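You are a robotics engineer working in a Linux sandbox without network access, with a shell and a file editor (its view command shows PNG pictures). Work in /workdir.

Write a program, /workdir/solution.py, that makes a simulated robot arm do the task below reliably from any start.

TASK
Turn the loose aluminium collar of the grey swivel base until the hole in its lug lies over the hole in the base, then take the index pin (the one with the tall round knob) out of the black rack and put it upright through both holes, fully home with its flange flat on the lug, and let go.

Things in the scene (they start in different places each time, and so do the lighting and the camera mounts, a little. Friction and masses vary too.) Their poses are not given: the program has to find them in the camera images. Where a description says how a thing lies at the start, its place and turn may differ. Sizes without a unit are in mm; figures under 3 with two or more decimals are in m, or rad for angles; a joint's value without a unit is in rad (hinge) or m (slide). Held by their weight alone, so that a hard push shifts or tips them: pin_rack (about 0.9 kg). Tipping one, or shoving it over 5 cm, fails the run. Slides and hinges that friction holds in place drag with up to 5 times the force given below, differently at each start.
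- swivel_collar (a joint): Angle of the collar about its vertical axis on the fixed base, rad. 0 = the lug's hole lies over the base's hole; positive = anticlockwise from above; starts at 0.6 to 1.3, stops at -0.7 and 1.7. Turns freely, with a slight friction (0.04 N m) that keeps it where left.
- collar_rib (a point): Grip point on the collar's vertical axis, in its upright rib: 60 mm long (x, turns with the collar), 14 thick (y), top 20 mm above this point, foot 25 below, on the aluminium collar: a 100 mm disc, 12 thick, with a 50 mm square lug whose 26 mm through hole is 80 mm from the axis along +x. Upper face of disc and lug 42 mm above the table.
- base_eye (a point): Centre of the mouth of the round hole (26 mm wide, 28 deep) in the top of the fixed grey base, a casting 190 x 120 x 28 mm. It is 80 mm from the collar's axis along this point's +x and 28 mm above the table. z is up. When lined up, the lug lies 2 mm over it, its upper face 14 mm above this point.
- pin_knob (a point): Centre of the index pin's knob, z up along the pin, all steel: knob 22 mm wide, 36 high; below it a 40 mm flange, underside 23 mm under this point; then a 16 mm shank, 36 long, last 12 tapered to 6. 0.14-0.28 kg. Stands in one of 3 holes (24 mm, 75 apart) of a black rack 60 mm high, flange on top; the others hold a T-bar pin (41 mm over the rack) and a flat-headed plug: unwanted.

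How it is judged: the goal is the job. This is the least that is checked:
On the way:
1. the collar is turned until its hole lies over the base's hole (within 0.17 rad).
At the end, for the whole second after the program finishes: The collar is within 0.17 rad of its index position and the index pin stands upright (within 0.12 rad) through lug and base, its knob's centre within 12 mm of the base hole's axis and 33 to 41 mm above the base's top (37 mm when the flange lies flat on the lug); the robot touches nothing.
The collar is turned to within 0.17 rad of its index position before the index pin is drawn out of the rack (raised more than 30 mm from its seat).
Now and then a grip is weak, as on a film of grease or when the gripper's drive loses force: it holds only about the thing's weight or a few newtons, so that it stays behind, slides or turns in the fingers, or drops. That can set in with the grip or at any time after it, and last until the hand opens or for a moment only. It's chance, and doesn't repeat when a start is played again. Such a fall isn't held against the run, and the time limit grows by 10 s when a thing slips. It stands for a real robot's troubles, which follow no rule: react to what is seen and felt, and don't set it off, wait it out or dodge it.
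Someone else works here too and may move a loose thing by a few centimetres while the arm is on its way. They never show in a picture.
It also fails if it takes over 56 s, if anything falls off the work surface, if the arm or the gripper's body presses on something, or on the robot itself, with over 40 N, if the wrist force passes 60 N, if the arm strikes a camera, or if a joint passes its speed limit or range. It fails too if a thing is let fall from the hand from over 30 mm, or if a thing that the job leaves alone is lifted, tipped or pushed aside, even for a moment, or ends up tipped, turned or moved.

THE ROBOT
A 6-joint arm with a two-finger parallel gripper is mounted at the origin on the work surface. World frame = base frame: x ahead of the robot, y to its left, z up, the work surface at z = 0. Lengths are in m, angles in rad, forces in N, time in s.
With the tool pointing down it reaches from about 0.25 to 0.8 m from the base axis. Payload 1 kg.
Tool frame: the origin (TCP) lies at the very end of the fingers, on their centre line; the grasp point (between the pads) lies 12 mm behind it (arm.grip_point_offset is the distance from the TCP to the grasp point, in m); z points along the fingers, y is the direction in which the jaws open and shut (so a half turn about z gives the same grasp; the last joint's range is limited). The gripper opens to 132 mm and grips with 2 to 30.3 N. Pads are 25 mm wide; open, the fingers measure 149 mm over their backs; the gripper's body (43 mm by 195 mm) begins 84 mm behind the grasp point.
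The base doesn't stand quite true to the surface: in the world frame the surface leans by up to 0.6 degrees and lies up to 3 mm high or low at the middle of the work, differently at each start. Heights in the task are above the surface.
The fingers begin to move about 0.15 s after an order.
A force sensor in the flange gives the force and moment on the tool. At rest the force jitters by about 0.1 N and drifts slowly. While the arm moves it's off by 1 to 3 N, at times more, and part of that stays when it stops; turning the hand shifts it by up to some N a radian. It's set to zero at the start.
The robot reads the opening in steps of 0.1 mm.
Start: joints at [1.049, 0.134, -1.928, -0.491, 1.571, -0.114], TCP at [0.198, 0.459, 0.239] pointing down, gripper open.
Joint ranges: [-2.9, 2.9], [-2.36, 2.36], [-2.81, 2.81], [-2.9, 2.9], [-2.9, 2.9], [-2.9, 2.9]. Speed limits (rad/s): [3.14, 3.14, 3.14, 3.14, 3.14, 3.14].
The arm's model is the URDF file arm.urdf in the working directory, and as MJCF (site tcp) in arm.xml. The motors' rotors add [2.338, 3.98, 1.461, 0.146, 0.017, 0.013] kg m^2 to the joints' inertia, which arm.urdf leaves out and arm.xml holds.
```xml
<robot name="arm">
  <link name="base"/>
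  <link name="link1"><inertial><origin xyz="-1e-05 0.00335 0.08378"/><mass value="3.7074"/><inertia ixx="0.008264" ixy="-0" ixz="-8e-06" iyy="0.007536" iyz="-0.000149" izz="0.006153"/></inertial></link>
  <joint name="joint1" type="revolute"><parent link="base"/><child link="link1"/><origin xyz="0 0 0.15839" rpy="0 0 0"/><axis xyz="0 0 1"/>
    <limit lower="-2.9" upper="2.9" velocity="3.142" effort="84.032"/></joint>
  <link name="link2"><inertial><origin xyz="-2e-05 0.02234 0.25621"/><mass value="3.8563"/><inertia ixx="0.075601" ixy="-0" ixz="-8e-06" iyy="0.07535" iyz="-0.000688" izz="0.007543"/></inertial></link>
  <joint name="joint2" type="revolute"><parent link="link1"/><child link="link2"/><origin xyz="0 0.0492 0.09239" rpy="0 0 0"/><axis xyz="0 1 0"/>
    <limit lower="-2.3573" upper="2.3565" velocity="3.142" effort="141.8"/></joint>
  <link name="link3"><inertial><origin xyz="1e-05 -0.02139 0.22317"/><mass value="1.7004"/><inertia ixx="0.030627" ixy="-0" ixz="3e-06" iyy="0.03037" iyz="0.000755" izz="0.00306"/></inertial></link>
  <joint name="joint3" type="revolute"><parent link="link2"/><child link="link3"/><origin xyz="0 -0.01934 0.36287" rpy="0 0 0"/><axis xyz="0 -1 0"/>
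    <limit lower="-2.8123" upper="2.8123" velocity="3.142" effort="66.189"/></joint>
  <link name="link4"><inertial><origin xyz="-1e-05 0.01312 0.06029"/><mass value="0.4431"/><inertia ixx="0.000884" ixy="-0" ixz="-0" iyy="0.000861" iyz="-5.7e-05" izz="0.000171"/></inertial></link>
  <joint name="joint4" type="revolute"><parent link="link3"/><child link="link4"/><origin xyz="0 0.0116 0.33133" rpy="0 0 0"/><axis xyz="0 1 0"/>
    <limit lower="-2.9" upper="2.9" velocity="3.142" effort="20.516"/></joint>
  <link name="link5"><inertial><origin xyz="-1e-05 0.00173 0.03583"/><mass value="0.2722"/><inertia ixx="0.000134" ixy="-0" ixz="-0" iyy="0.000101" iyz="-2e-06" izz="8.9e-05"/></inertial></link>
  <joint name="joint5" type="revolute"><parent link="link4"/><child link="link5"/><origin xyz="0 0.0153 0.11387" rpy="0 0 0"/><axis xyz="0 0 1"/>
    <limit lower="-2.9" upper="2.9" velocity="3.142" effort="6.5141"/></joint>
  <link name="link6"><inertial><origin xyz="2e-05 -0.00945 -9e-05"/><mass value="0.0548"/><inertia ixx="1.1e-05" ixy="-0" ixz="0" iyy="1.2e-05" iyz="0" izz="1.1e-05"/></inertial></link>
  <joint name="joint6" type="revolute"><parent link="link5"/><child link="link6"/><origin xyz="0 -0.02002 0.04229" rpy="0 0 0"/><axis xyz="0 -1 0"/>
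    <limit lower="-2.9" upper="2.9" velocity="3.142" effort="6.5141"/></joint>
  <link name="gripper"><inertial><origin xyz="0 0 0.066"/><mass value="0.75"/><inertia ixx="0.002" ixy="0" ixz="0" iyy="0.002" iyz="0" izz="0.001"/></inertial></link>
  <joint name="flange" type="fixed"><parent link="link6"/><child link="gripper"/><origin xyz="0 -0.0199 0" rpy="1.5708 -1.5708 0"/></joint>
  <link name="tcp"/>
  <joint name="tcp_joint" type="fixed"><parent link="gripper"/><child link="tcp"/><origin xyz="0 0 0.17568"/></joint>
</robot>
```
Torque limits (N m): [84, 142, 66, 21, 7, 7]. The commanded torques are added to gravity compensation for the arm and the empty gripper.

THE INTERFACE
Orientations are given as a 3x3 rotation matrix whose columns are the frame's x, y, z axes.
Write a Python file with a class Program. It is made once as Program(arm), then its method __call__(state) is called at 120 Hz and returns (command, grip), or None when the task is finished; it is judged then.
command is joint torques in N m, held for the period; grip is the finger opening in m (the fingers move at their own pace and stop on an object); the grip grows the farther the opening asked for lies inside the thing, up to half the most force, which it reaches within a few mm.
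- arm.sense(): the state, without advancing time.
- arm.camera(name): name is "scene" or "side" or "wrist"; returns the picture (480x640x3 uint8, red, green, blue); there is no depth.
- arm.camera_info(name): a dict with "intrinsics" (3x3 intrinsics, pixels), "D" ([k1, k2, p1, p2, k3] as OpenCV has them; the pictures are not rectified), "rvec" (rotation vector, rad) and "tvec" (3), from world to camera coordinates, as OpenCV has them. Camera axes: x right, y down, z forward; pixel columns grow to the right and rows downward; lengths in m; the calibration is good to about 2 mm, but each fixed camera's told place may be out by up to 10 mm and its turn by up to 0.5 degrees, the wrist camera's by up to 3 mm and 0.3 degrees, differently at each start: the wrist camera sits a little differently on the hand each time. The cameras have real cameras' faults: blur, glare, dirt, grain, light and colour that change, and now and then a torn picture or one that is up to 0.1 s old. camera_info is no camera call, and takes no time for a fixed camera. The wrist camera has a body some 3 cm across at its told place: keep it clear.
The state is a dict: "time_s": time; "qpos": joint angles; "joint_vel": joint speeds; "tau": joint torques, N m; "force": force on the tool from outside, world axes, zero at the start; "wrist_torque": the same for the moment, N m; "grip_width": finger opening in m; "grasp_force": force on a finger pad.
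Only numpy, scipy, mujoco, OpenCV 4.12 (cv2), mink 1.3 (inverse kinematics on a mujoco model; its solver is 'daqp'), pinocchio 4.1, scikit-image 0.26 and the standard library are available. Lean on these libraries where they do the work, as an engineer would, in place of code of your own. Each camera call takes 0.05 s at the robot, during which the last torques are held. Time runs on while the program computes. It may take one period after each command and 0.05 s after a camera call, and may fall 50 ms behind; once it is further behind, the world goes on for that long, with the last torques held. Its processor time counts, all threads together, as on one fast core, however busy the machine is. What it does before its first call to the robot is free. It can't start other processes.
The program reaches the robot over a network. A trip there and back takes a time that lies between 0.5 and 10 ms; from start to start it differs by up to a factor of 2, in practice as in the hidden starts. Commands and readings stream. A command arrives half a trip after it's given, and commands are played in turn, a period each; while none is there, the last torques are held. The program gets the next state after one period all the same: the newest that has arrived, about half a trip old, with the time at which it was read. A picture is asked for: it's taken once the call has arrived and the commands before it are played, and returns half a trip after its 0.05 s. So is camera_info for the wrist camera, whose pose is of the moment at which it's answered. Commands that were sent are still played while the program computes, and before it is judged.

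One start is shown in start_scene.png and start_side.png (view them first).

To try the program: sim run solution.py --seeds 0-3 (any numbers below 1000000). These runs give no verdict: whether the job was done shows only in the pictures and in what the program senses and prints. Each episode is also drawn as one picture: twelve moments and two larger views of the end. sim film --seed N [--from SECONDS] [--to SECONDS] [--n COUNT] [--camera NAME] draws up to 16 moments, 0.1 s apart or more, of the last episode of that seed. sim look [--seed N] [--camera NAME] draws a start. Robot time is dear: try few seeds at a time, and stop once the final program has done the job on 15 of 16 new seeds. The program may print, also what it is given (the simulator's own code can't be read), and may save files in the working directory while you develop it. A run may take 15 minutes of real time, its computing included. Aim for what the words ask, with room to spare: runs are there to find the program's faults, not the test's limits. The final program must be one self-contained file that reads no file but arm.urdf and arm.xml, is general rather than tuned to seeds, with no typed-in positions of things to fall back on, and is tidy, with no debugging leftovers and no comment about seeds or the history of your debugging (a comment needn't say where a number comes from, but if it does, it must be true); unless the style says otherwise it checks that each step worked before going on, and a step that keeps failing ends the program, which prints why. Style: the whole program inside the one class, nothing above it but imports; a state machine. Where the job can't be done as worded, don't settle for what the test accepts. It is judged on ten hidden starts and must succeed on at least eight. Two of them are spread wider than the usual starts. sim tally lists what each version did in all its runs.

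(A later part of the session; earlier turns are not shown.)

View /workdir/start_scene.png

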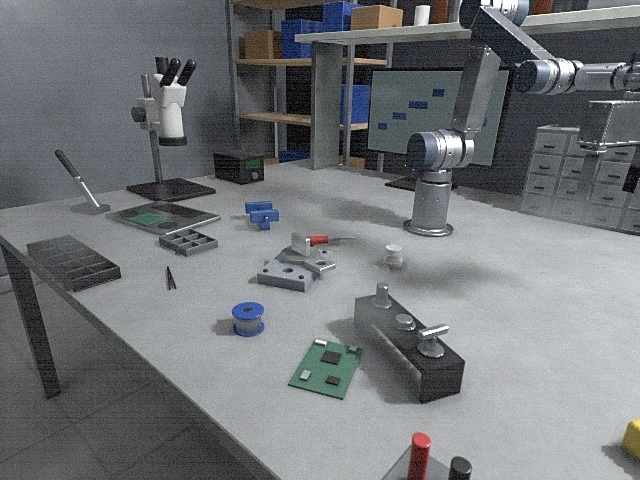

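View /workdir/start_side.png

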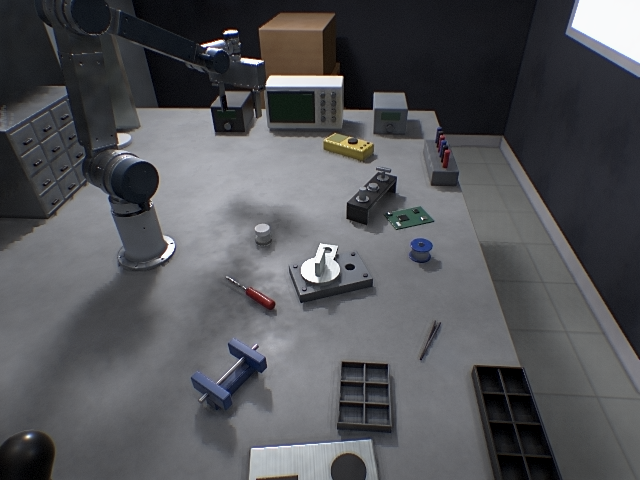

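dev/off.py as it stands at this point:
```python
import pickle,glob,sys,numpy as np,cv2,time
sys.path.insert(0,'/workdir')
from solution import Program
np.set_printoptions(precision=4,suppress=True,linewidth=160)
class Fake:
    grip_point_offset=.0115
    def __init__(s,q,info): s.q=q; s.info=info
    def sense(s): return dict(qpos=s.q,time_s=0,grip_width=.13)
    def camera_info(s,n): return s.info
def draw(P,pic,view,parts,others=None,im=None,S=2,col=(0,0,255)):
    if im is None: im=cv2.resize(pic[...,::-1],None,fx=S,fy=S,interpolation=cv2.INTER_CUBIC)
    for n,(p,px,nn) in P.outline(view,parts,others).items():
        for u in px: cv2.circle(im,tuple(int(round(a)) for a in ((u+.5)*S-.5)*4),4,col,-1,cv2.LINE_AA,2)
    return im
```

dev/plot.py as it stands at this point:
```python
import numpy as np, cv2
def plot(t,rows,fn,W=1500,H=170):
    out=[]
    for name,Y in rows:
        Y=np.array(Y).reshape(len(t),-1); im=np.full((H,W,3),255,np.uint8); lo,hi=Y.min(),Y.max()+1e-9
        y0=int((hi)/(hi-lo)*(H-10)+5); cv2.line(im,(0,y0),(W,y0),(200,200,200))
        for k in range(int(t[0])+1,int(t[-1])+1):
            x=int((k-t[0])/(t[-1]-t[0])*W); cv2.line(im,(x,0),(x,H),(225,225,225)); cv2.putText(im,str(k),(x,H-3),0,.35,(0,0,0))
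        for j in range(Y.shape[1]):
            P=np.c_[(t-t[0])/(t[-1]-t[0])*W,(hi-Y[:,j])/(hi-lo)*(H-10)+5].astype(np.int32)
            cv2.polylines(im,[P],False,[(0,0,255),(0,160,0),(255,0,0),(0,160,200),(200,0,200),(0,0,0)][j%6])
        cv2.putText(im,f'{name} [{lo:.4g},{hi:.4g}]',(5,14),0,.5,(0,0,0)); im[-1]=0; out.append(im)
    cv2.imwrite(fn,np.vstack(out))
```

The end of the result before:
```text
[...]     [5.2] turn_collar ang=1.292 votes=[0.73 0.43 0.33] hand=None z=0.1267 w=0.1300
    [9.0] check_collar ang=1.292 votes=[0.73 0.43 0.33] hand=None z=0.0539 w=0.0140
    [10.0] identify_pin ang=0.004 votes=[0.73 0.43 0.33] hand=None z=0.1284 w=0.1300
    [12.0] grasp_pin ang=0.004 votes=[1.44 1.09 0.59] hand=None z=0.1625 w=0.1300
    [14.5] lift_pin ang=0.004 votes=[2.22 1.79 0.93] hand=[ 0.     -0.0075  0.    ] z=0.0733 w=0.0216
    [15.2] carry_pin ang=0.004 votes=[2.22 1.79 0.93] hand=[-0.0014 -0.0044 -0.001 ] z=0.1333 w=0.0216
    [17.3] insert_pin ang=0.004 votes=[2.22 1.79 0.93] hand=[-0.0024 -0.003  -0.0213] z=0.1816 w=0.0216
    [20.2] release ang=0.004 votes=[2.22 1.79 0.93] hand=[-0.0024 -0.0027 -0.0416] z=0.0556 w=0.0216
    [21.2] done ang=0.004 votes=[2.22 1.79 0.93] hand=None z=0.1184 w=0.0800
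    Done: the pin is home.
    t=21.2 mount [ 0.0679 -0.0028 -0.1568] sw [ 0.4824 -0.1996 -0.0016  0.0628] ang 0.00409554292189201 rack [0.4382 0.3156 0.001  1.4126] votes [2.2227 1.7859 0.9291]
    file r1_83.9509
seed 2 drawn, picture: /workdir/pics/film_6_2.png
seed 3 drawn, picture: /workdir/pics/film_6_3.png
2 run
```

```bash
cd /workdir; cat > dev/show.py <<'E'
from off import *
from plot import plot
def load(f):
    D=pickle.load(open(f,'rb')); a=pickle.load(open(sorted(glob.glob('/workdir/data/a_*'))[0],'rb'))[0][2]
    P=Program(Fake(a[3],a[2])); return D,P
if __name__=='__main__':
    D,P=load(f'data/{sys.argv[1]}.pkl'); out=[]
    sel=[int(a) for a in sys.argv[2:]] or range(len(D['pics']))
    for i in sel:
        p=D['pics'][i]; P.mount=p['mount']; v=P.make_view(p['pic'],p['hand'],p['op']); im=cv2.resize(p['pic'][...,::-1],None,fx=2,fy=2,interpolation=cv2.INTER_CUBIC)
        best={}
        for parts,oth,x,sc in p['fits']:
            k=tuple(parts)
            if k not in best or sc>best[k][3]: best[k]=(parts,oth,x,sc)
        print(i,p['state'],'%.1f'%p['t'],[(k[0],b[2],round(b[3],2)) for k,b in best.items()])
        for b in best.values(): draw(P,None,v,b[0],b[1],im,col=(0,0,255) if 'pin' in b[0] else (0,255,0))
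        im=im[120:780,340:940].copy() if p['hand'][2,3]<.22 else cv2.resize(im[:800,200:1080],(600,660),interpolation=cv2.INTER_AREA)
        cv2.putText(im,f"{i} {p['state']}",(5,20),0,.7,(0,255,255),2); out.append(im)
    while len(out)%4: out.append(out[0]*0)
    cv2.imwrite('m.png',np.vstack([np.hstack(out[i:i+4]) for i in range(0,len(out),4)]))
    L=D['log']; plot(L[:,0],[('e123',L[:,1:4]),('e456',L[:,4:7]),('v',L[:,7:13]),('F',L[:,13:16]),('xyz err',L[:,19:22]-L[:,16:19]),('z',L[:,18]),('w',L[:,24]),('gf',L[:,25])],'m2.png',H=140)
E
python3 dev/show.py r1_109.4091
```

View /workdir/m.png

View /workdir/m2.png

View /workdir/pics/film_6_2.png

```text
0 survey 2.0 [('base', array([ 0.503 , -0.1078, -0.003 , -0.3281,  0.9573]), np.float64(0.67)), ('rack', array([ 0.6183,  0.215 ,  0.002 , -1.4998]), np.float64(0.56)), ('pin', array([0.6182, 0.2155, 0.0848]), np.float64(0.72))]
1 measure_swivel 3.3 [('base', array([ 0.5037, -0.1043, -0.0019, -0.3276,  0.9631]), np.float64(0.67))]
2 measure_swivel 5.1 [('base', array([ 0.5056, -0.1064, -0.0021, -0.3277,  0.9636,  0.9596]), np.float64(0.66))]
3 check_collar 9.4 [('base', array([ 0.5058, -0.1064, -0.0016, -0.3278, -0.0016]), np.float64(0.68))]
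4 identify_pin 11.6 [('rack', array([ 0.6197,  0.2157,  0.0029, -1.5025]), np.float64(0.69)), ('pin', array([0.6205, 0.2158, 0.0855]), np.float64(0.67))]
5 grasp_pin 12.4 [('rack', array([ 0.6206,  0.2155,  0.0026, -1.506 ]), np.float64(0.78)), ('pin', array([0.6203, 0.2162, 0.0845]), np.float64(0.74))]
6 grasp_pin 13.2 [('pin', array([0.6205, 0.2165, 0.0829]), np.float64(0.77))]
7 lift_pin 14.8 [('pin', array([-0.0011, -0.0063,  0.0004]), np.float64(0.39))]
8 carry_pin 17.0 [('pin', array([-0.0022, -0.0026, -0.0212]), np.float64(0.61))]
9 insert_pin 17.7 [('pin', array([-0.0026, -0.002 , -0.0251]), np.float64(0.62))]
10 release 20.9 [('pin', array([ 0.584 , -0.1329,  0.063 ]), np.float64(0.27))]
```

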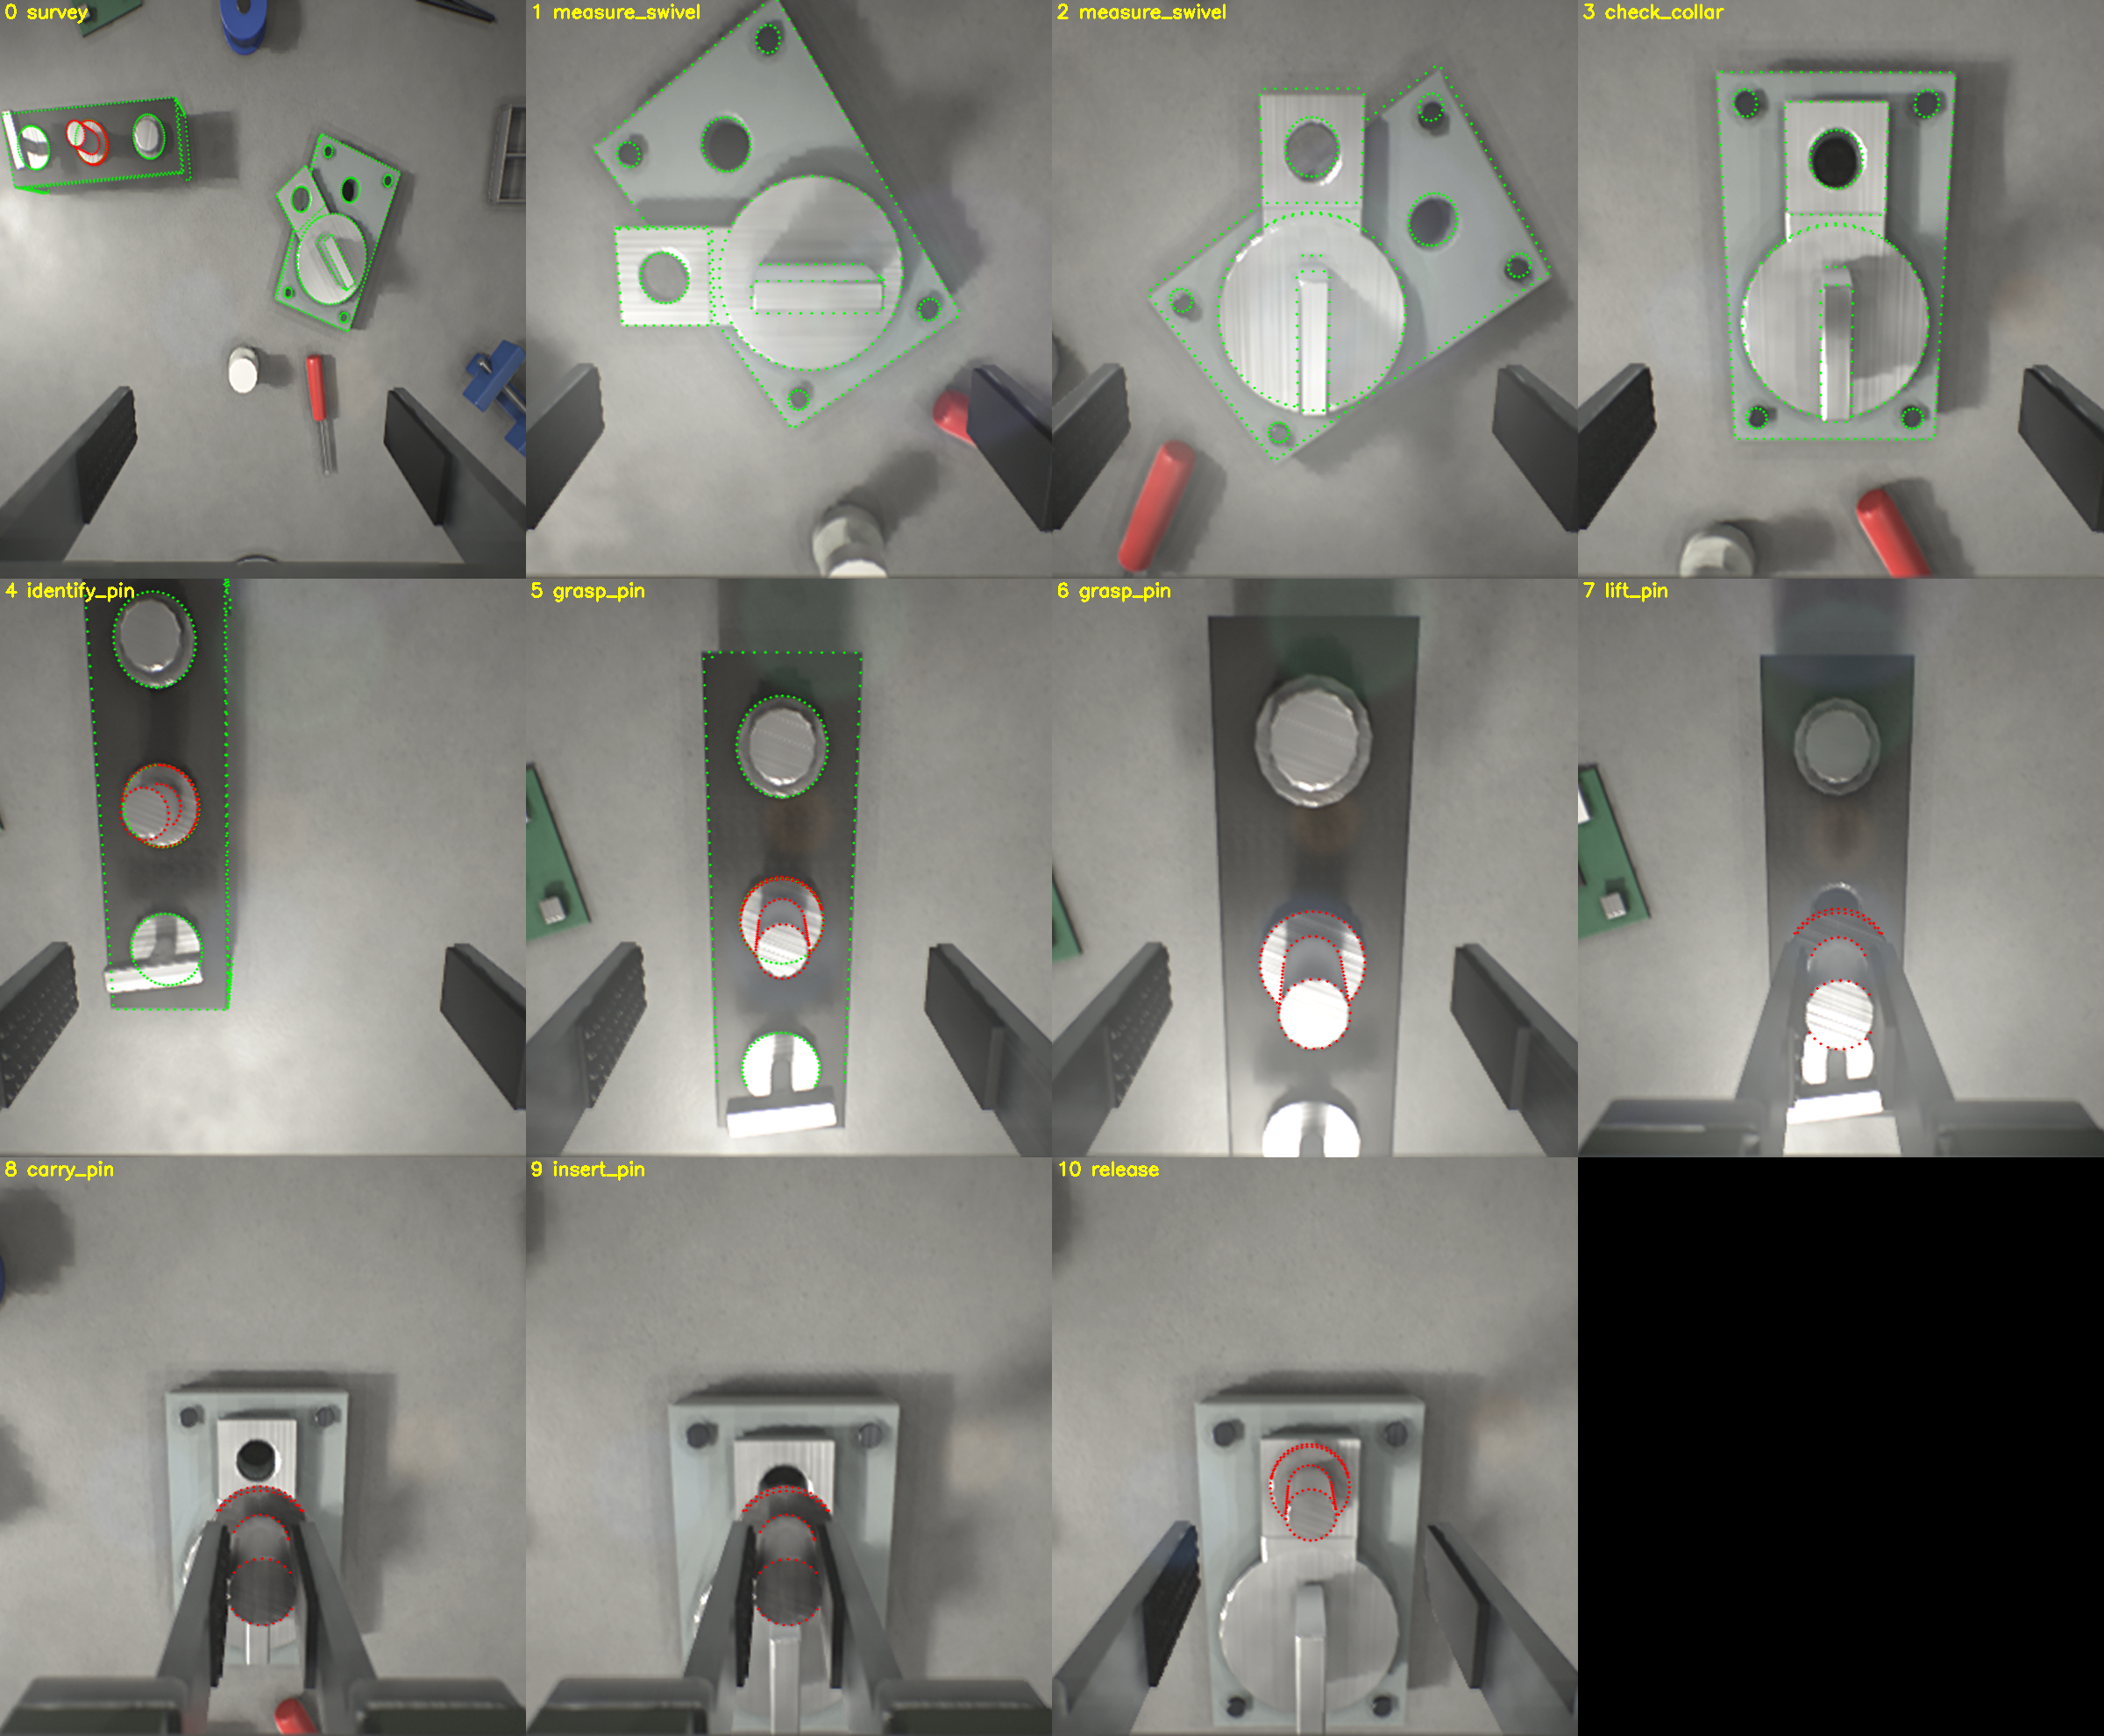

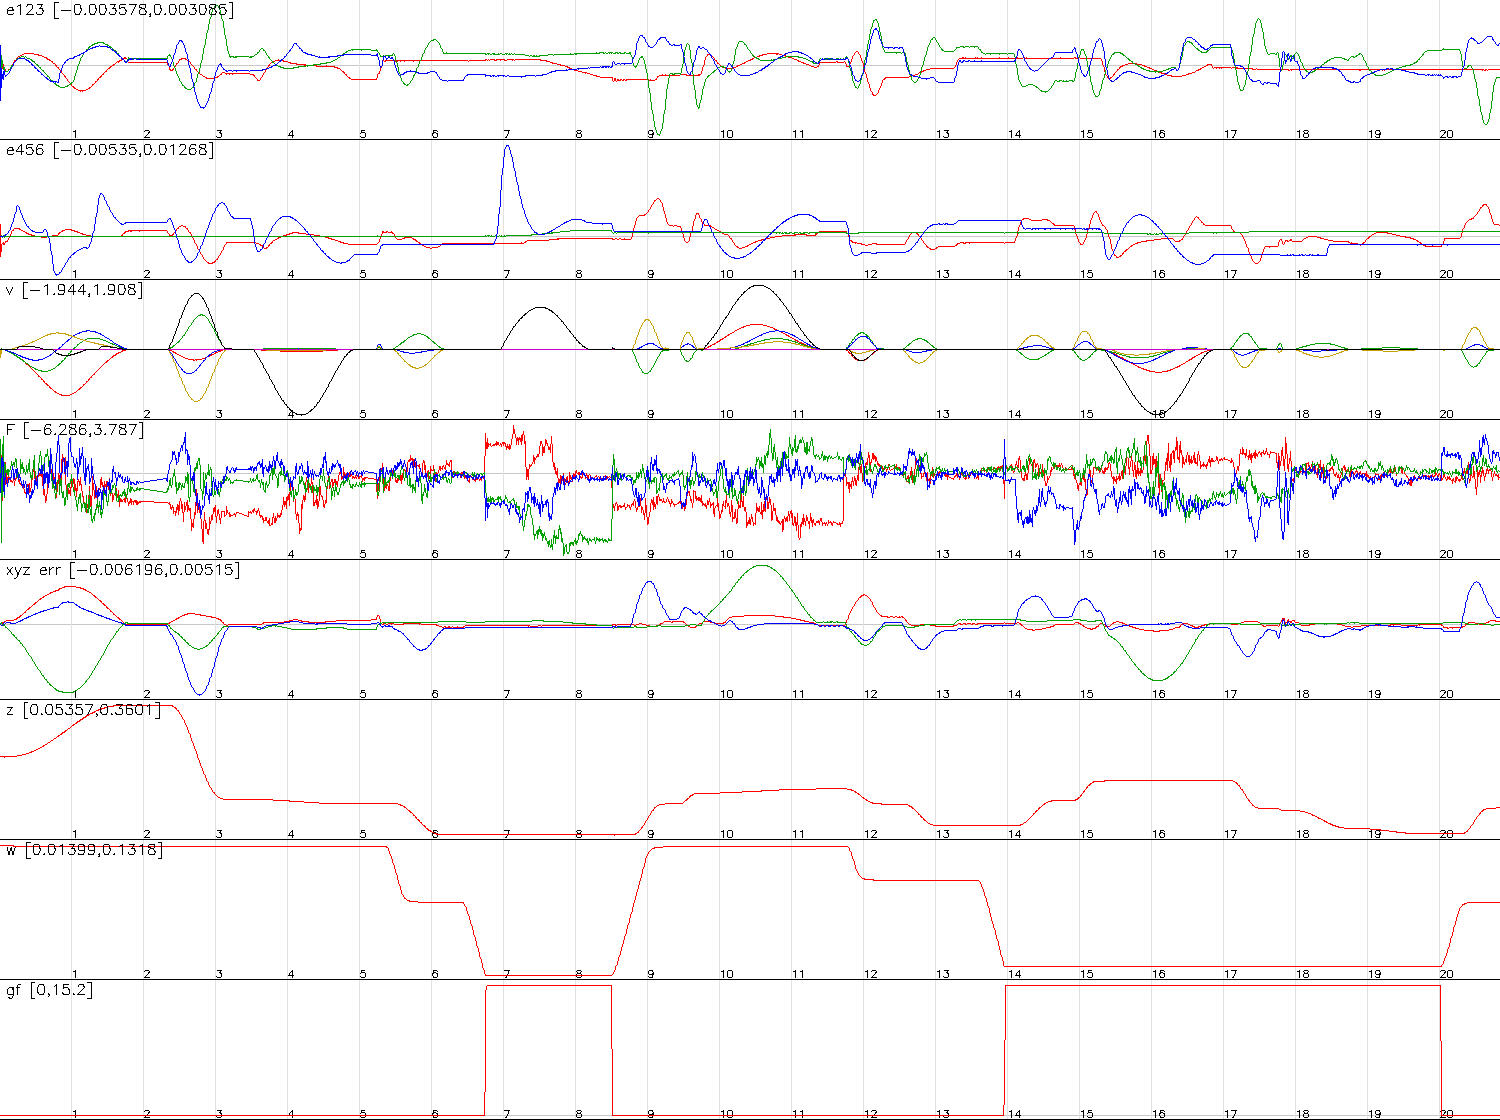

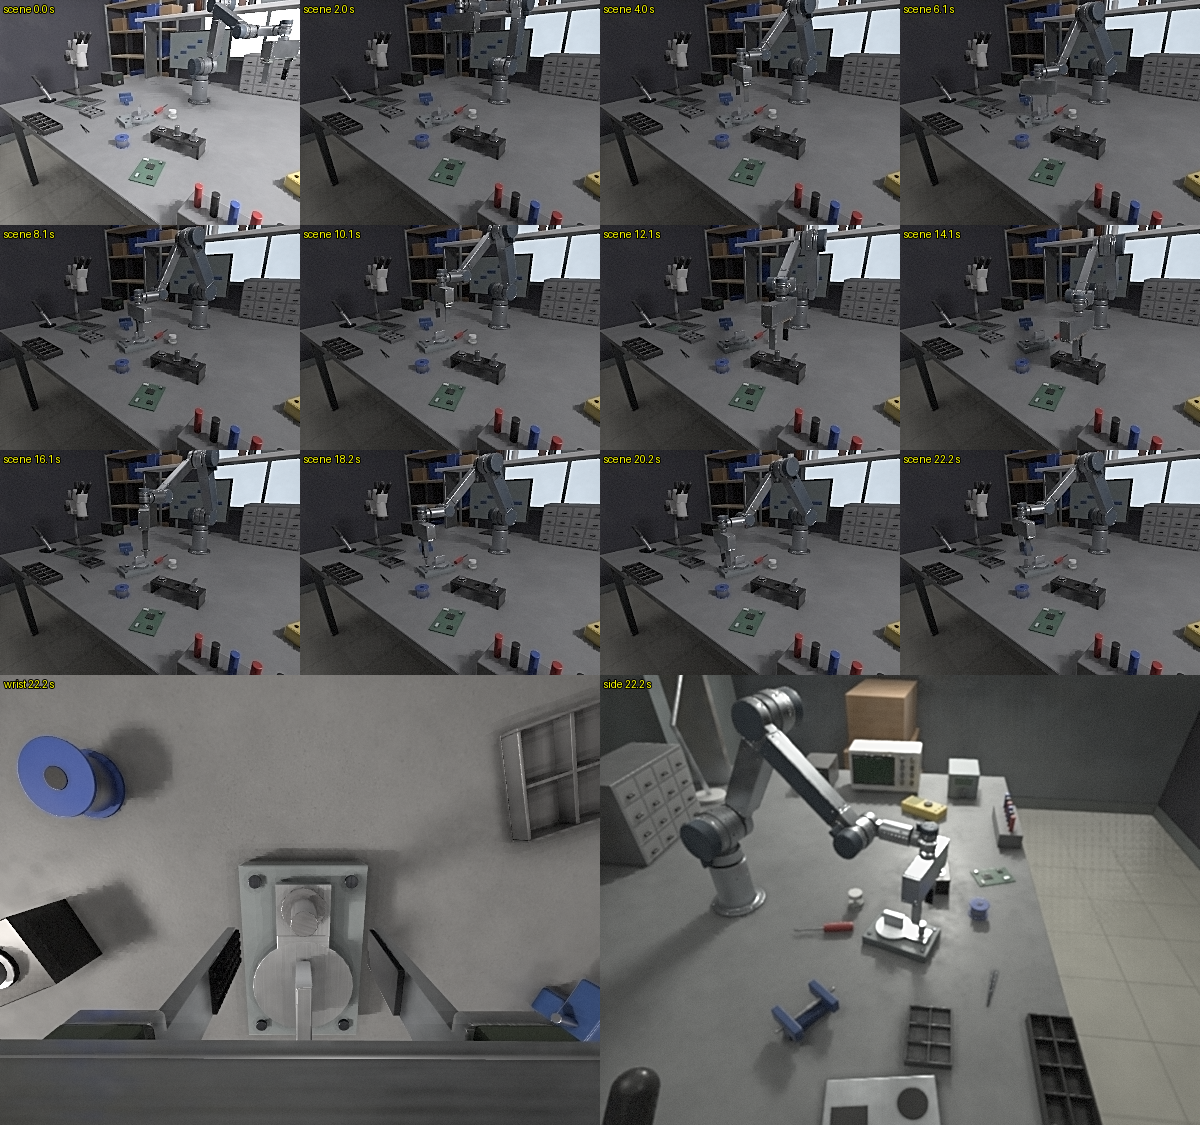

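```bash
cd /workdir; cat > dev/dims.py <<'E'
from show import *
from scipy.optimize import minimize
import copy
for f,slots in (('r1_109.4091',(2,0)),('r1_83.9509',(1,2))):
    D,P=load(f'data/{f}.pkl'); P.mount=D['pics'][-1]['mount']; V=[P.make_view(p['pic'],p['hand'],p['op']) for p in [D['pics'][i] for i in (0,4,5,6)]]
    rack=D['pics'][-1]['rack']
    for L,W in [(112,34),(112.5,35),(113,34.5),(114,35),(115,35),(115,36)]:
        P.PARTS=dict(P.PARTS,rack=[("box", -L, L, -W, W, 50, 60), ("box", -L, 8-L, -W, W, 0, 50),("box", L-8, L, -W, W, 0, 50)]); P.build_parts()
        x,s=P.fit(V,lambda x,_:P.rack_parts(x,False),rack,[.01,.01,.01,.1]); print(L,W,x,round(s,3),[round(P.fit([v],lambda x,_:P.rack_parts(x,False),rack,[.01,.01,.01,.1])[0][2],4) for v in V])
    P.rack=rack; slot=1 if f=='r1_109.4091' else 0
    print('pin',P.fit(V,lambda x,_:{'pin':P.upright(x)},P.slot_knob(slot),[.01,.01,.01]))
    k=P.slot_knob(slots[0])
    res=[]
    for r in (13,14,15,16):
      for h in (6,8,10,12,14):
        P.PARTS=dict(P.PARTS,plug=[("round", 0, 0, -18, -18+h, r, r), ("round", 0, 0, -23, -18, 20, 20)]); P.build_parts()
        x,s=P.fit(V,lambda x,_:{'plug':P.upright(x)},k,[.01,.01,.01]); res.append((round(s,3),r,h,x))
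    print(sorted(res,key=lambda a:-a[0])[:4])
    k=P.slot_knob(slots[1]); crops=[]
    for v,i in zip(V,(0,4,5)):
        u=P.project(P.projection(v),k[None])[0].astype(int); crops.append(cv2.resize(cv2.getRectSubPix(D['pics'][i]['pic'],(100,100),tuple(map(float,u))),None,fx=5,fy=5,interpolation=cv2.INTER_CUBIC))
    cv2.imwrite(f'm{slot+2}.png',np.hstack(crops))
cv2.imwrite('m.png',np.vstack([cv2.imread('m2.png'),cv2.imread('m3.png')]))
E
python3 dev/dims.py
```

View /workdir/m.png

```text
112 34 [ 0.6203  0.2161  0.0054 -1.5029] 0.655 [np.float64(0.003), np.float64(0.0087), np.float64(0.0081), np.float64(0.0063)]
112.5 35 [ 0.6206  0.2157  0.0016 -1.5046] 0.743 [np.float64(-0.0022), np.float64(0.0014), np.float64(0.0018), np.float64(0.0015)]
113 34.5 [ 0.6204  0.2167  0.0035 -1.5046] 0.699 [np.float64(-0.0008), np.float64(0.0011), np.float64(0.005), np.float64(0.0039)]
114 35 [ 0.6205  0.2172  0.0015 -1.505 ] 0.714 [np.float64(-0.0055), np.float64(-0.0012), np.float64(0.0018), np.float64(0.0015)]
115 35 [ 0.6204  0.2182  0.0017 -1.5054] 0.71 [np.float64(0.0), np.float64(0.0015), np.float64(0.0019), np.float64(0.0015)]
115 36 [ 0.6208  0.2169 -0.0032 -1.5064] 0.719 [np.float64(-0.0075), np.float64(-0.0046), np.float64(-0.0044), np.float64(-0.0034)]
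pin (array([0.6206, 0.2163, 0.0834]), np.float64(0.7129586077072859))
[(np.float64(0.743), 14, 8, array([0.6256, 0.1407, 0.084 ])), (np.float64(0.742), 14, 10, array([0.6256, 0.1406, 0.0834])), (np.float64(0.733), 14, 12, array([0.6256, 0.1407, 0.0829])), (np.float64(0.729), 14, 6, array([0.6256, 0.1407, 0.0842]))]
112 34 [0.4389 0.3173 0.0039 1.4107] 0.776 [np.float64(0.0051), np.float64(0.007), np.float64(0.0057), np.float64(0.0043)]
112.5 35 [ 0.4385  0.3157 -0.0002  1.4118] 0.812 [np.float64(-0.0024), np.float64(-0.0002), np.float64(-0.0004), np.float64(-0.0005)]
113 34.5 [0.4388 0.3172 0.0019 1.4115] 0.796 [np.float64(0.0008), np.float64(0.0025), np.float64(0.0027), np.float64(0.0019)]
114 35 [ 0.4388  0.3174 -0.0001  1.4119] 0.796 [np.float64(-0.0044), np.float64(-0.0026), np.float64(-0.0004), np.float64(-0.0005)]
115 35 [ 0.4389  0.3183 -0.0001  1.4121] 0.789 [np.float64(-0.0058), np.float64(-0.0002), np.float64(-0.0004), np.float64(-0.0005)]
115 36 [ 0.4384  0.3164 -0.0039  1.4131] 0.757 [np.float64(-0.0146), np.float64(-0.0063), np.float64(-0.0067), np.float64(-0.0054)]
pin (array([0.4265, 0.2413, 0.0832]), np.float64(0.72072607729795))
[(np.float64(0.756), 14, 6, array([0.4384, 0.3155, 0.0848])), (np.float64(0.753), 14, 8, array([0.4385, 0.3155, 0.0844])), (np.float64(0.745), 14, 10, array([0.4385, 0.3155, 0.0835])), (np.float64(0.734), 13, 10, array([0.4384, 0.3154, 0.0838]))]
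```

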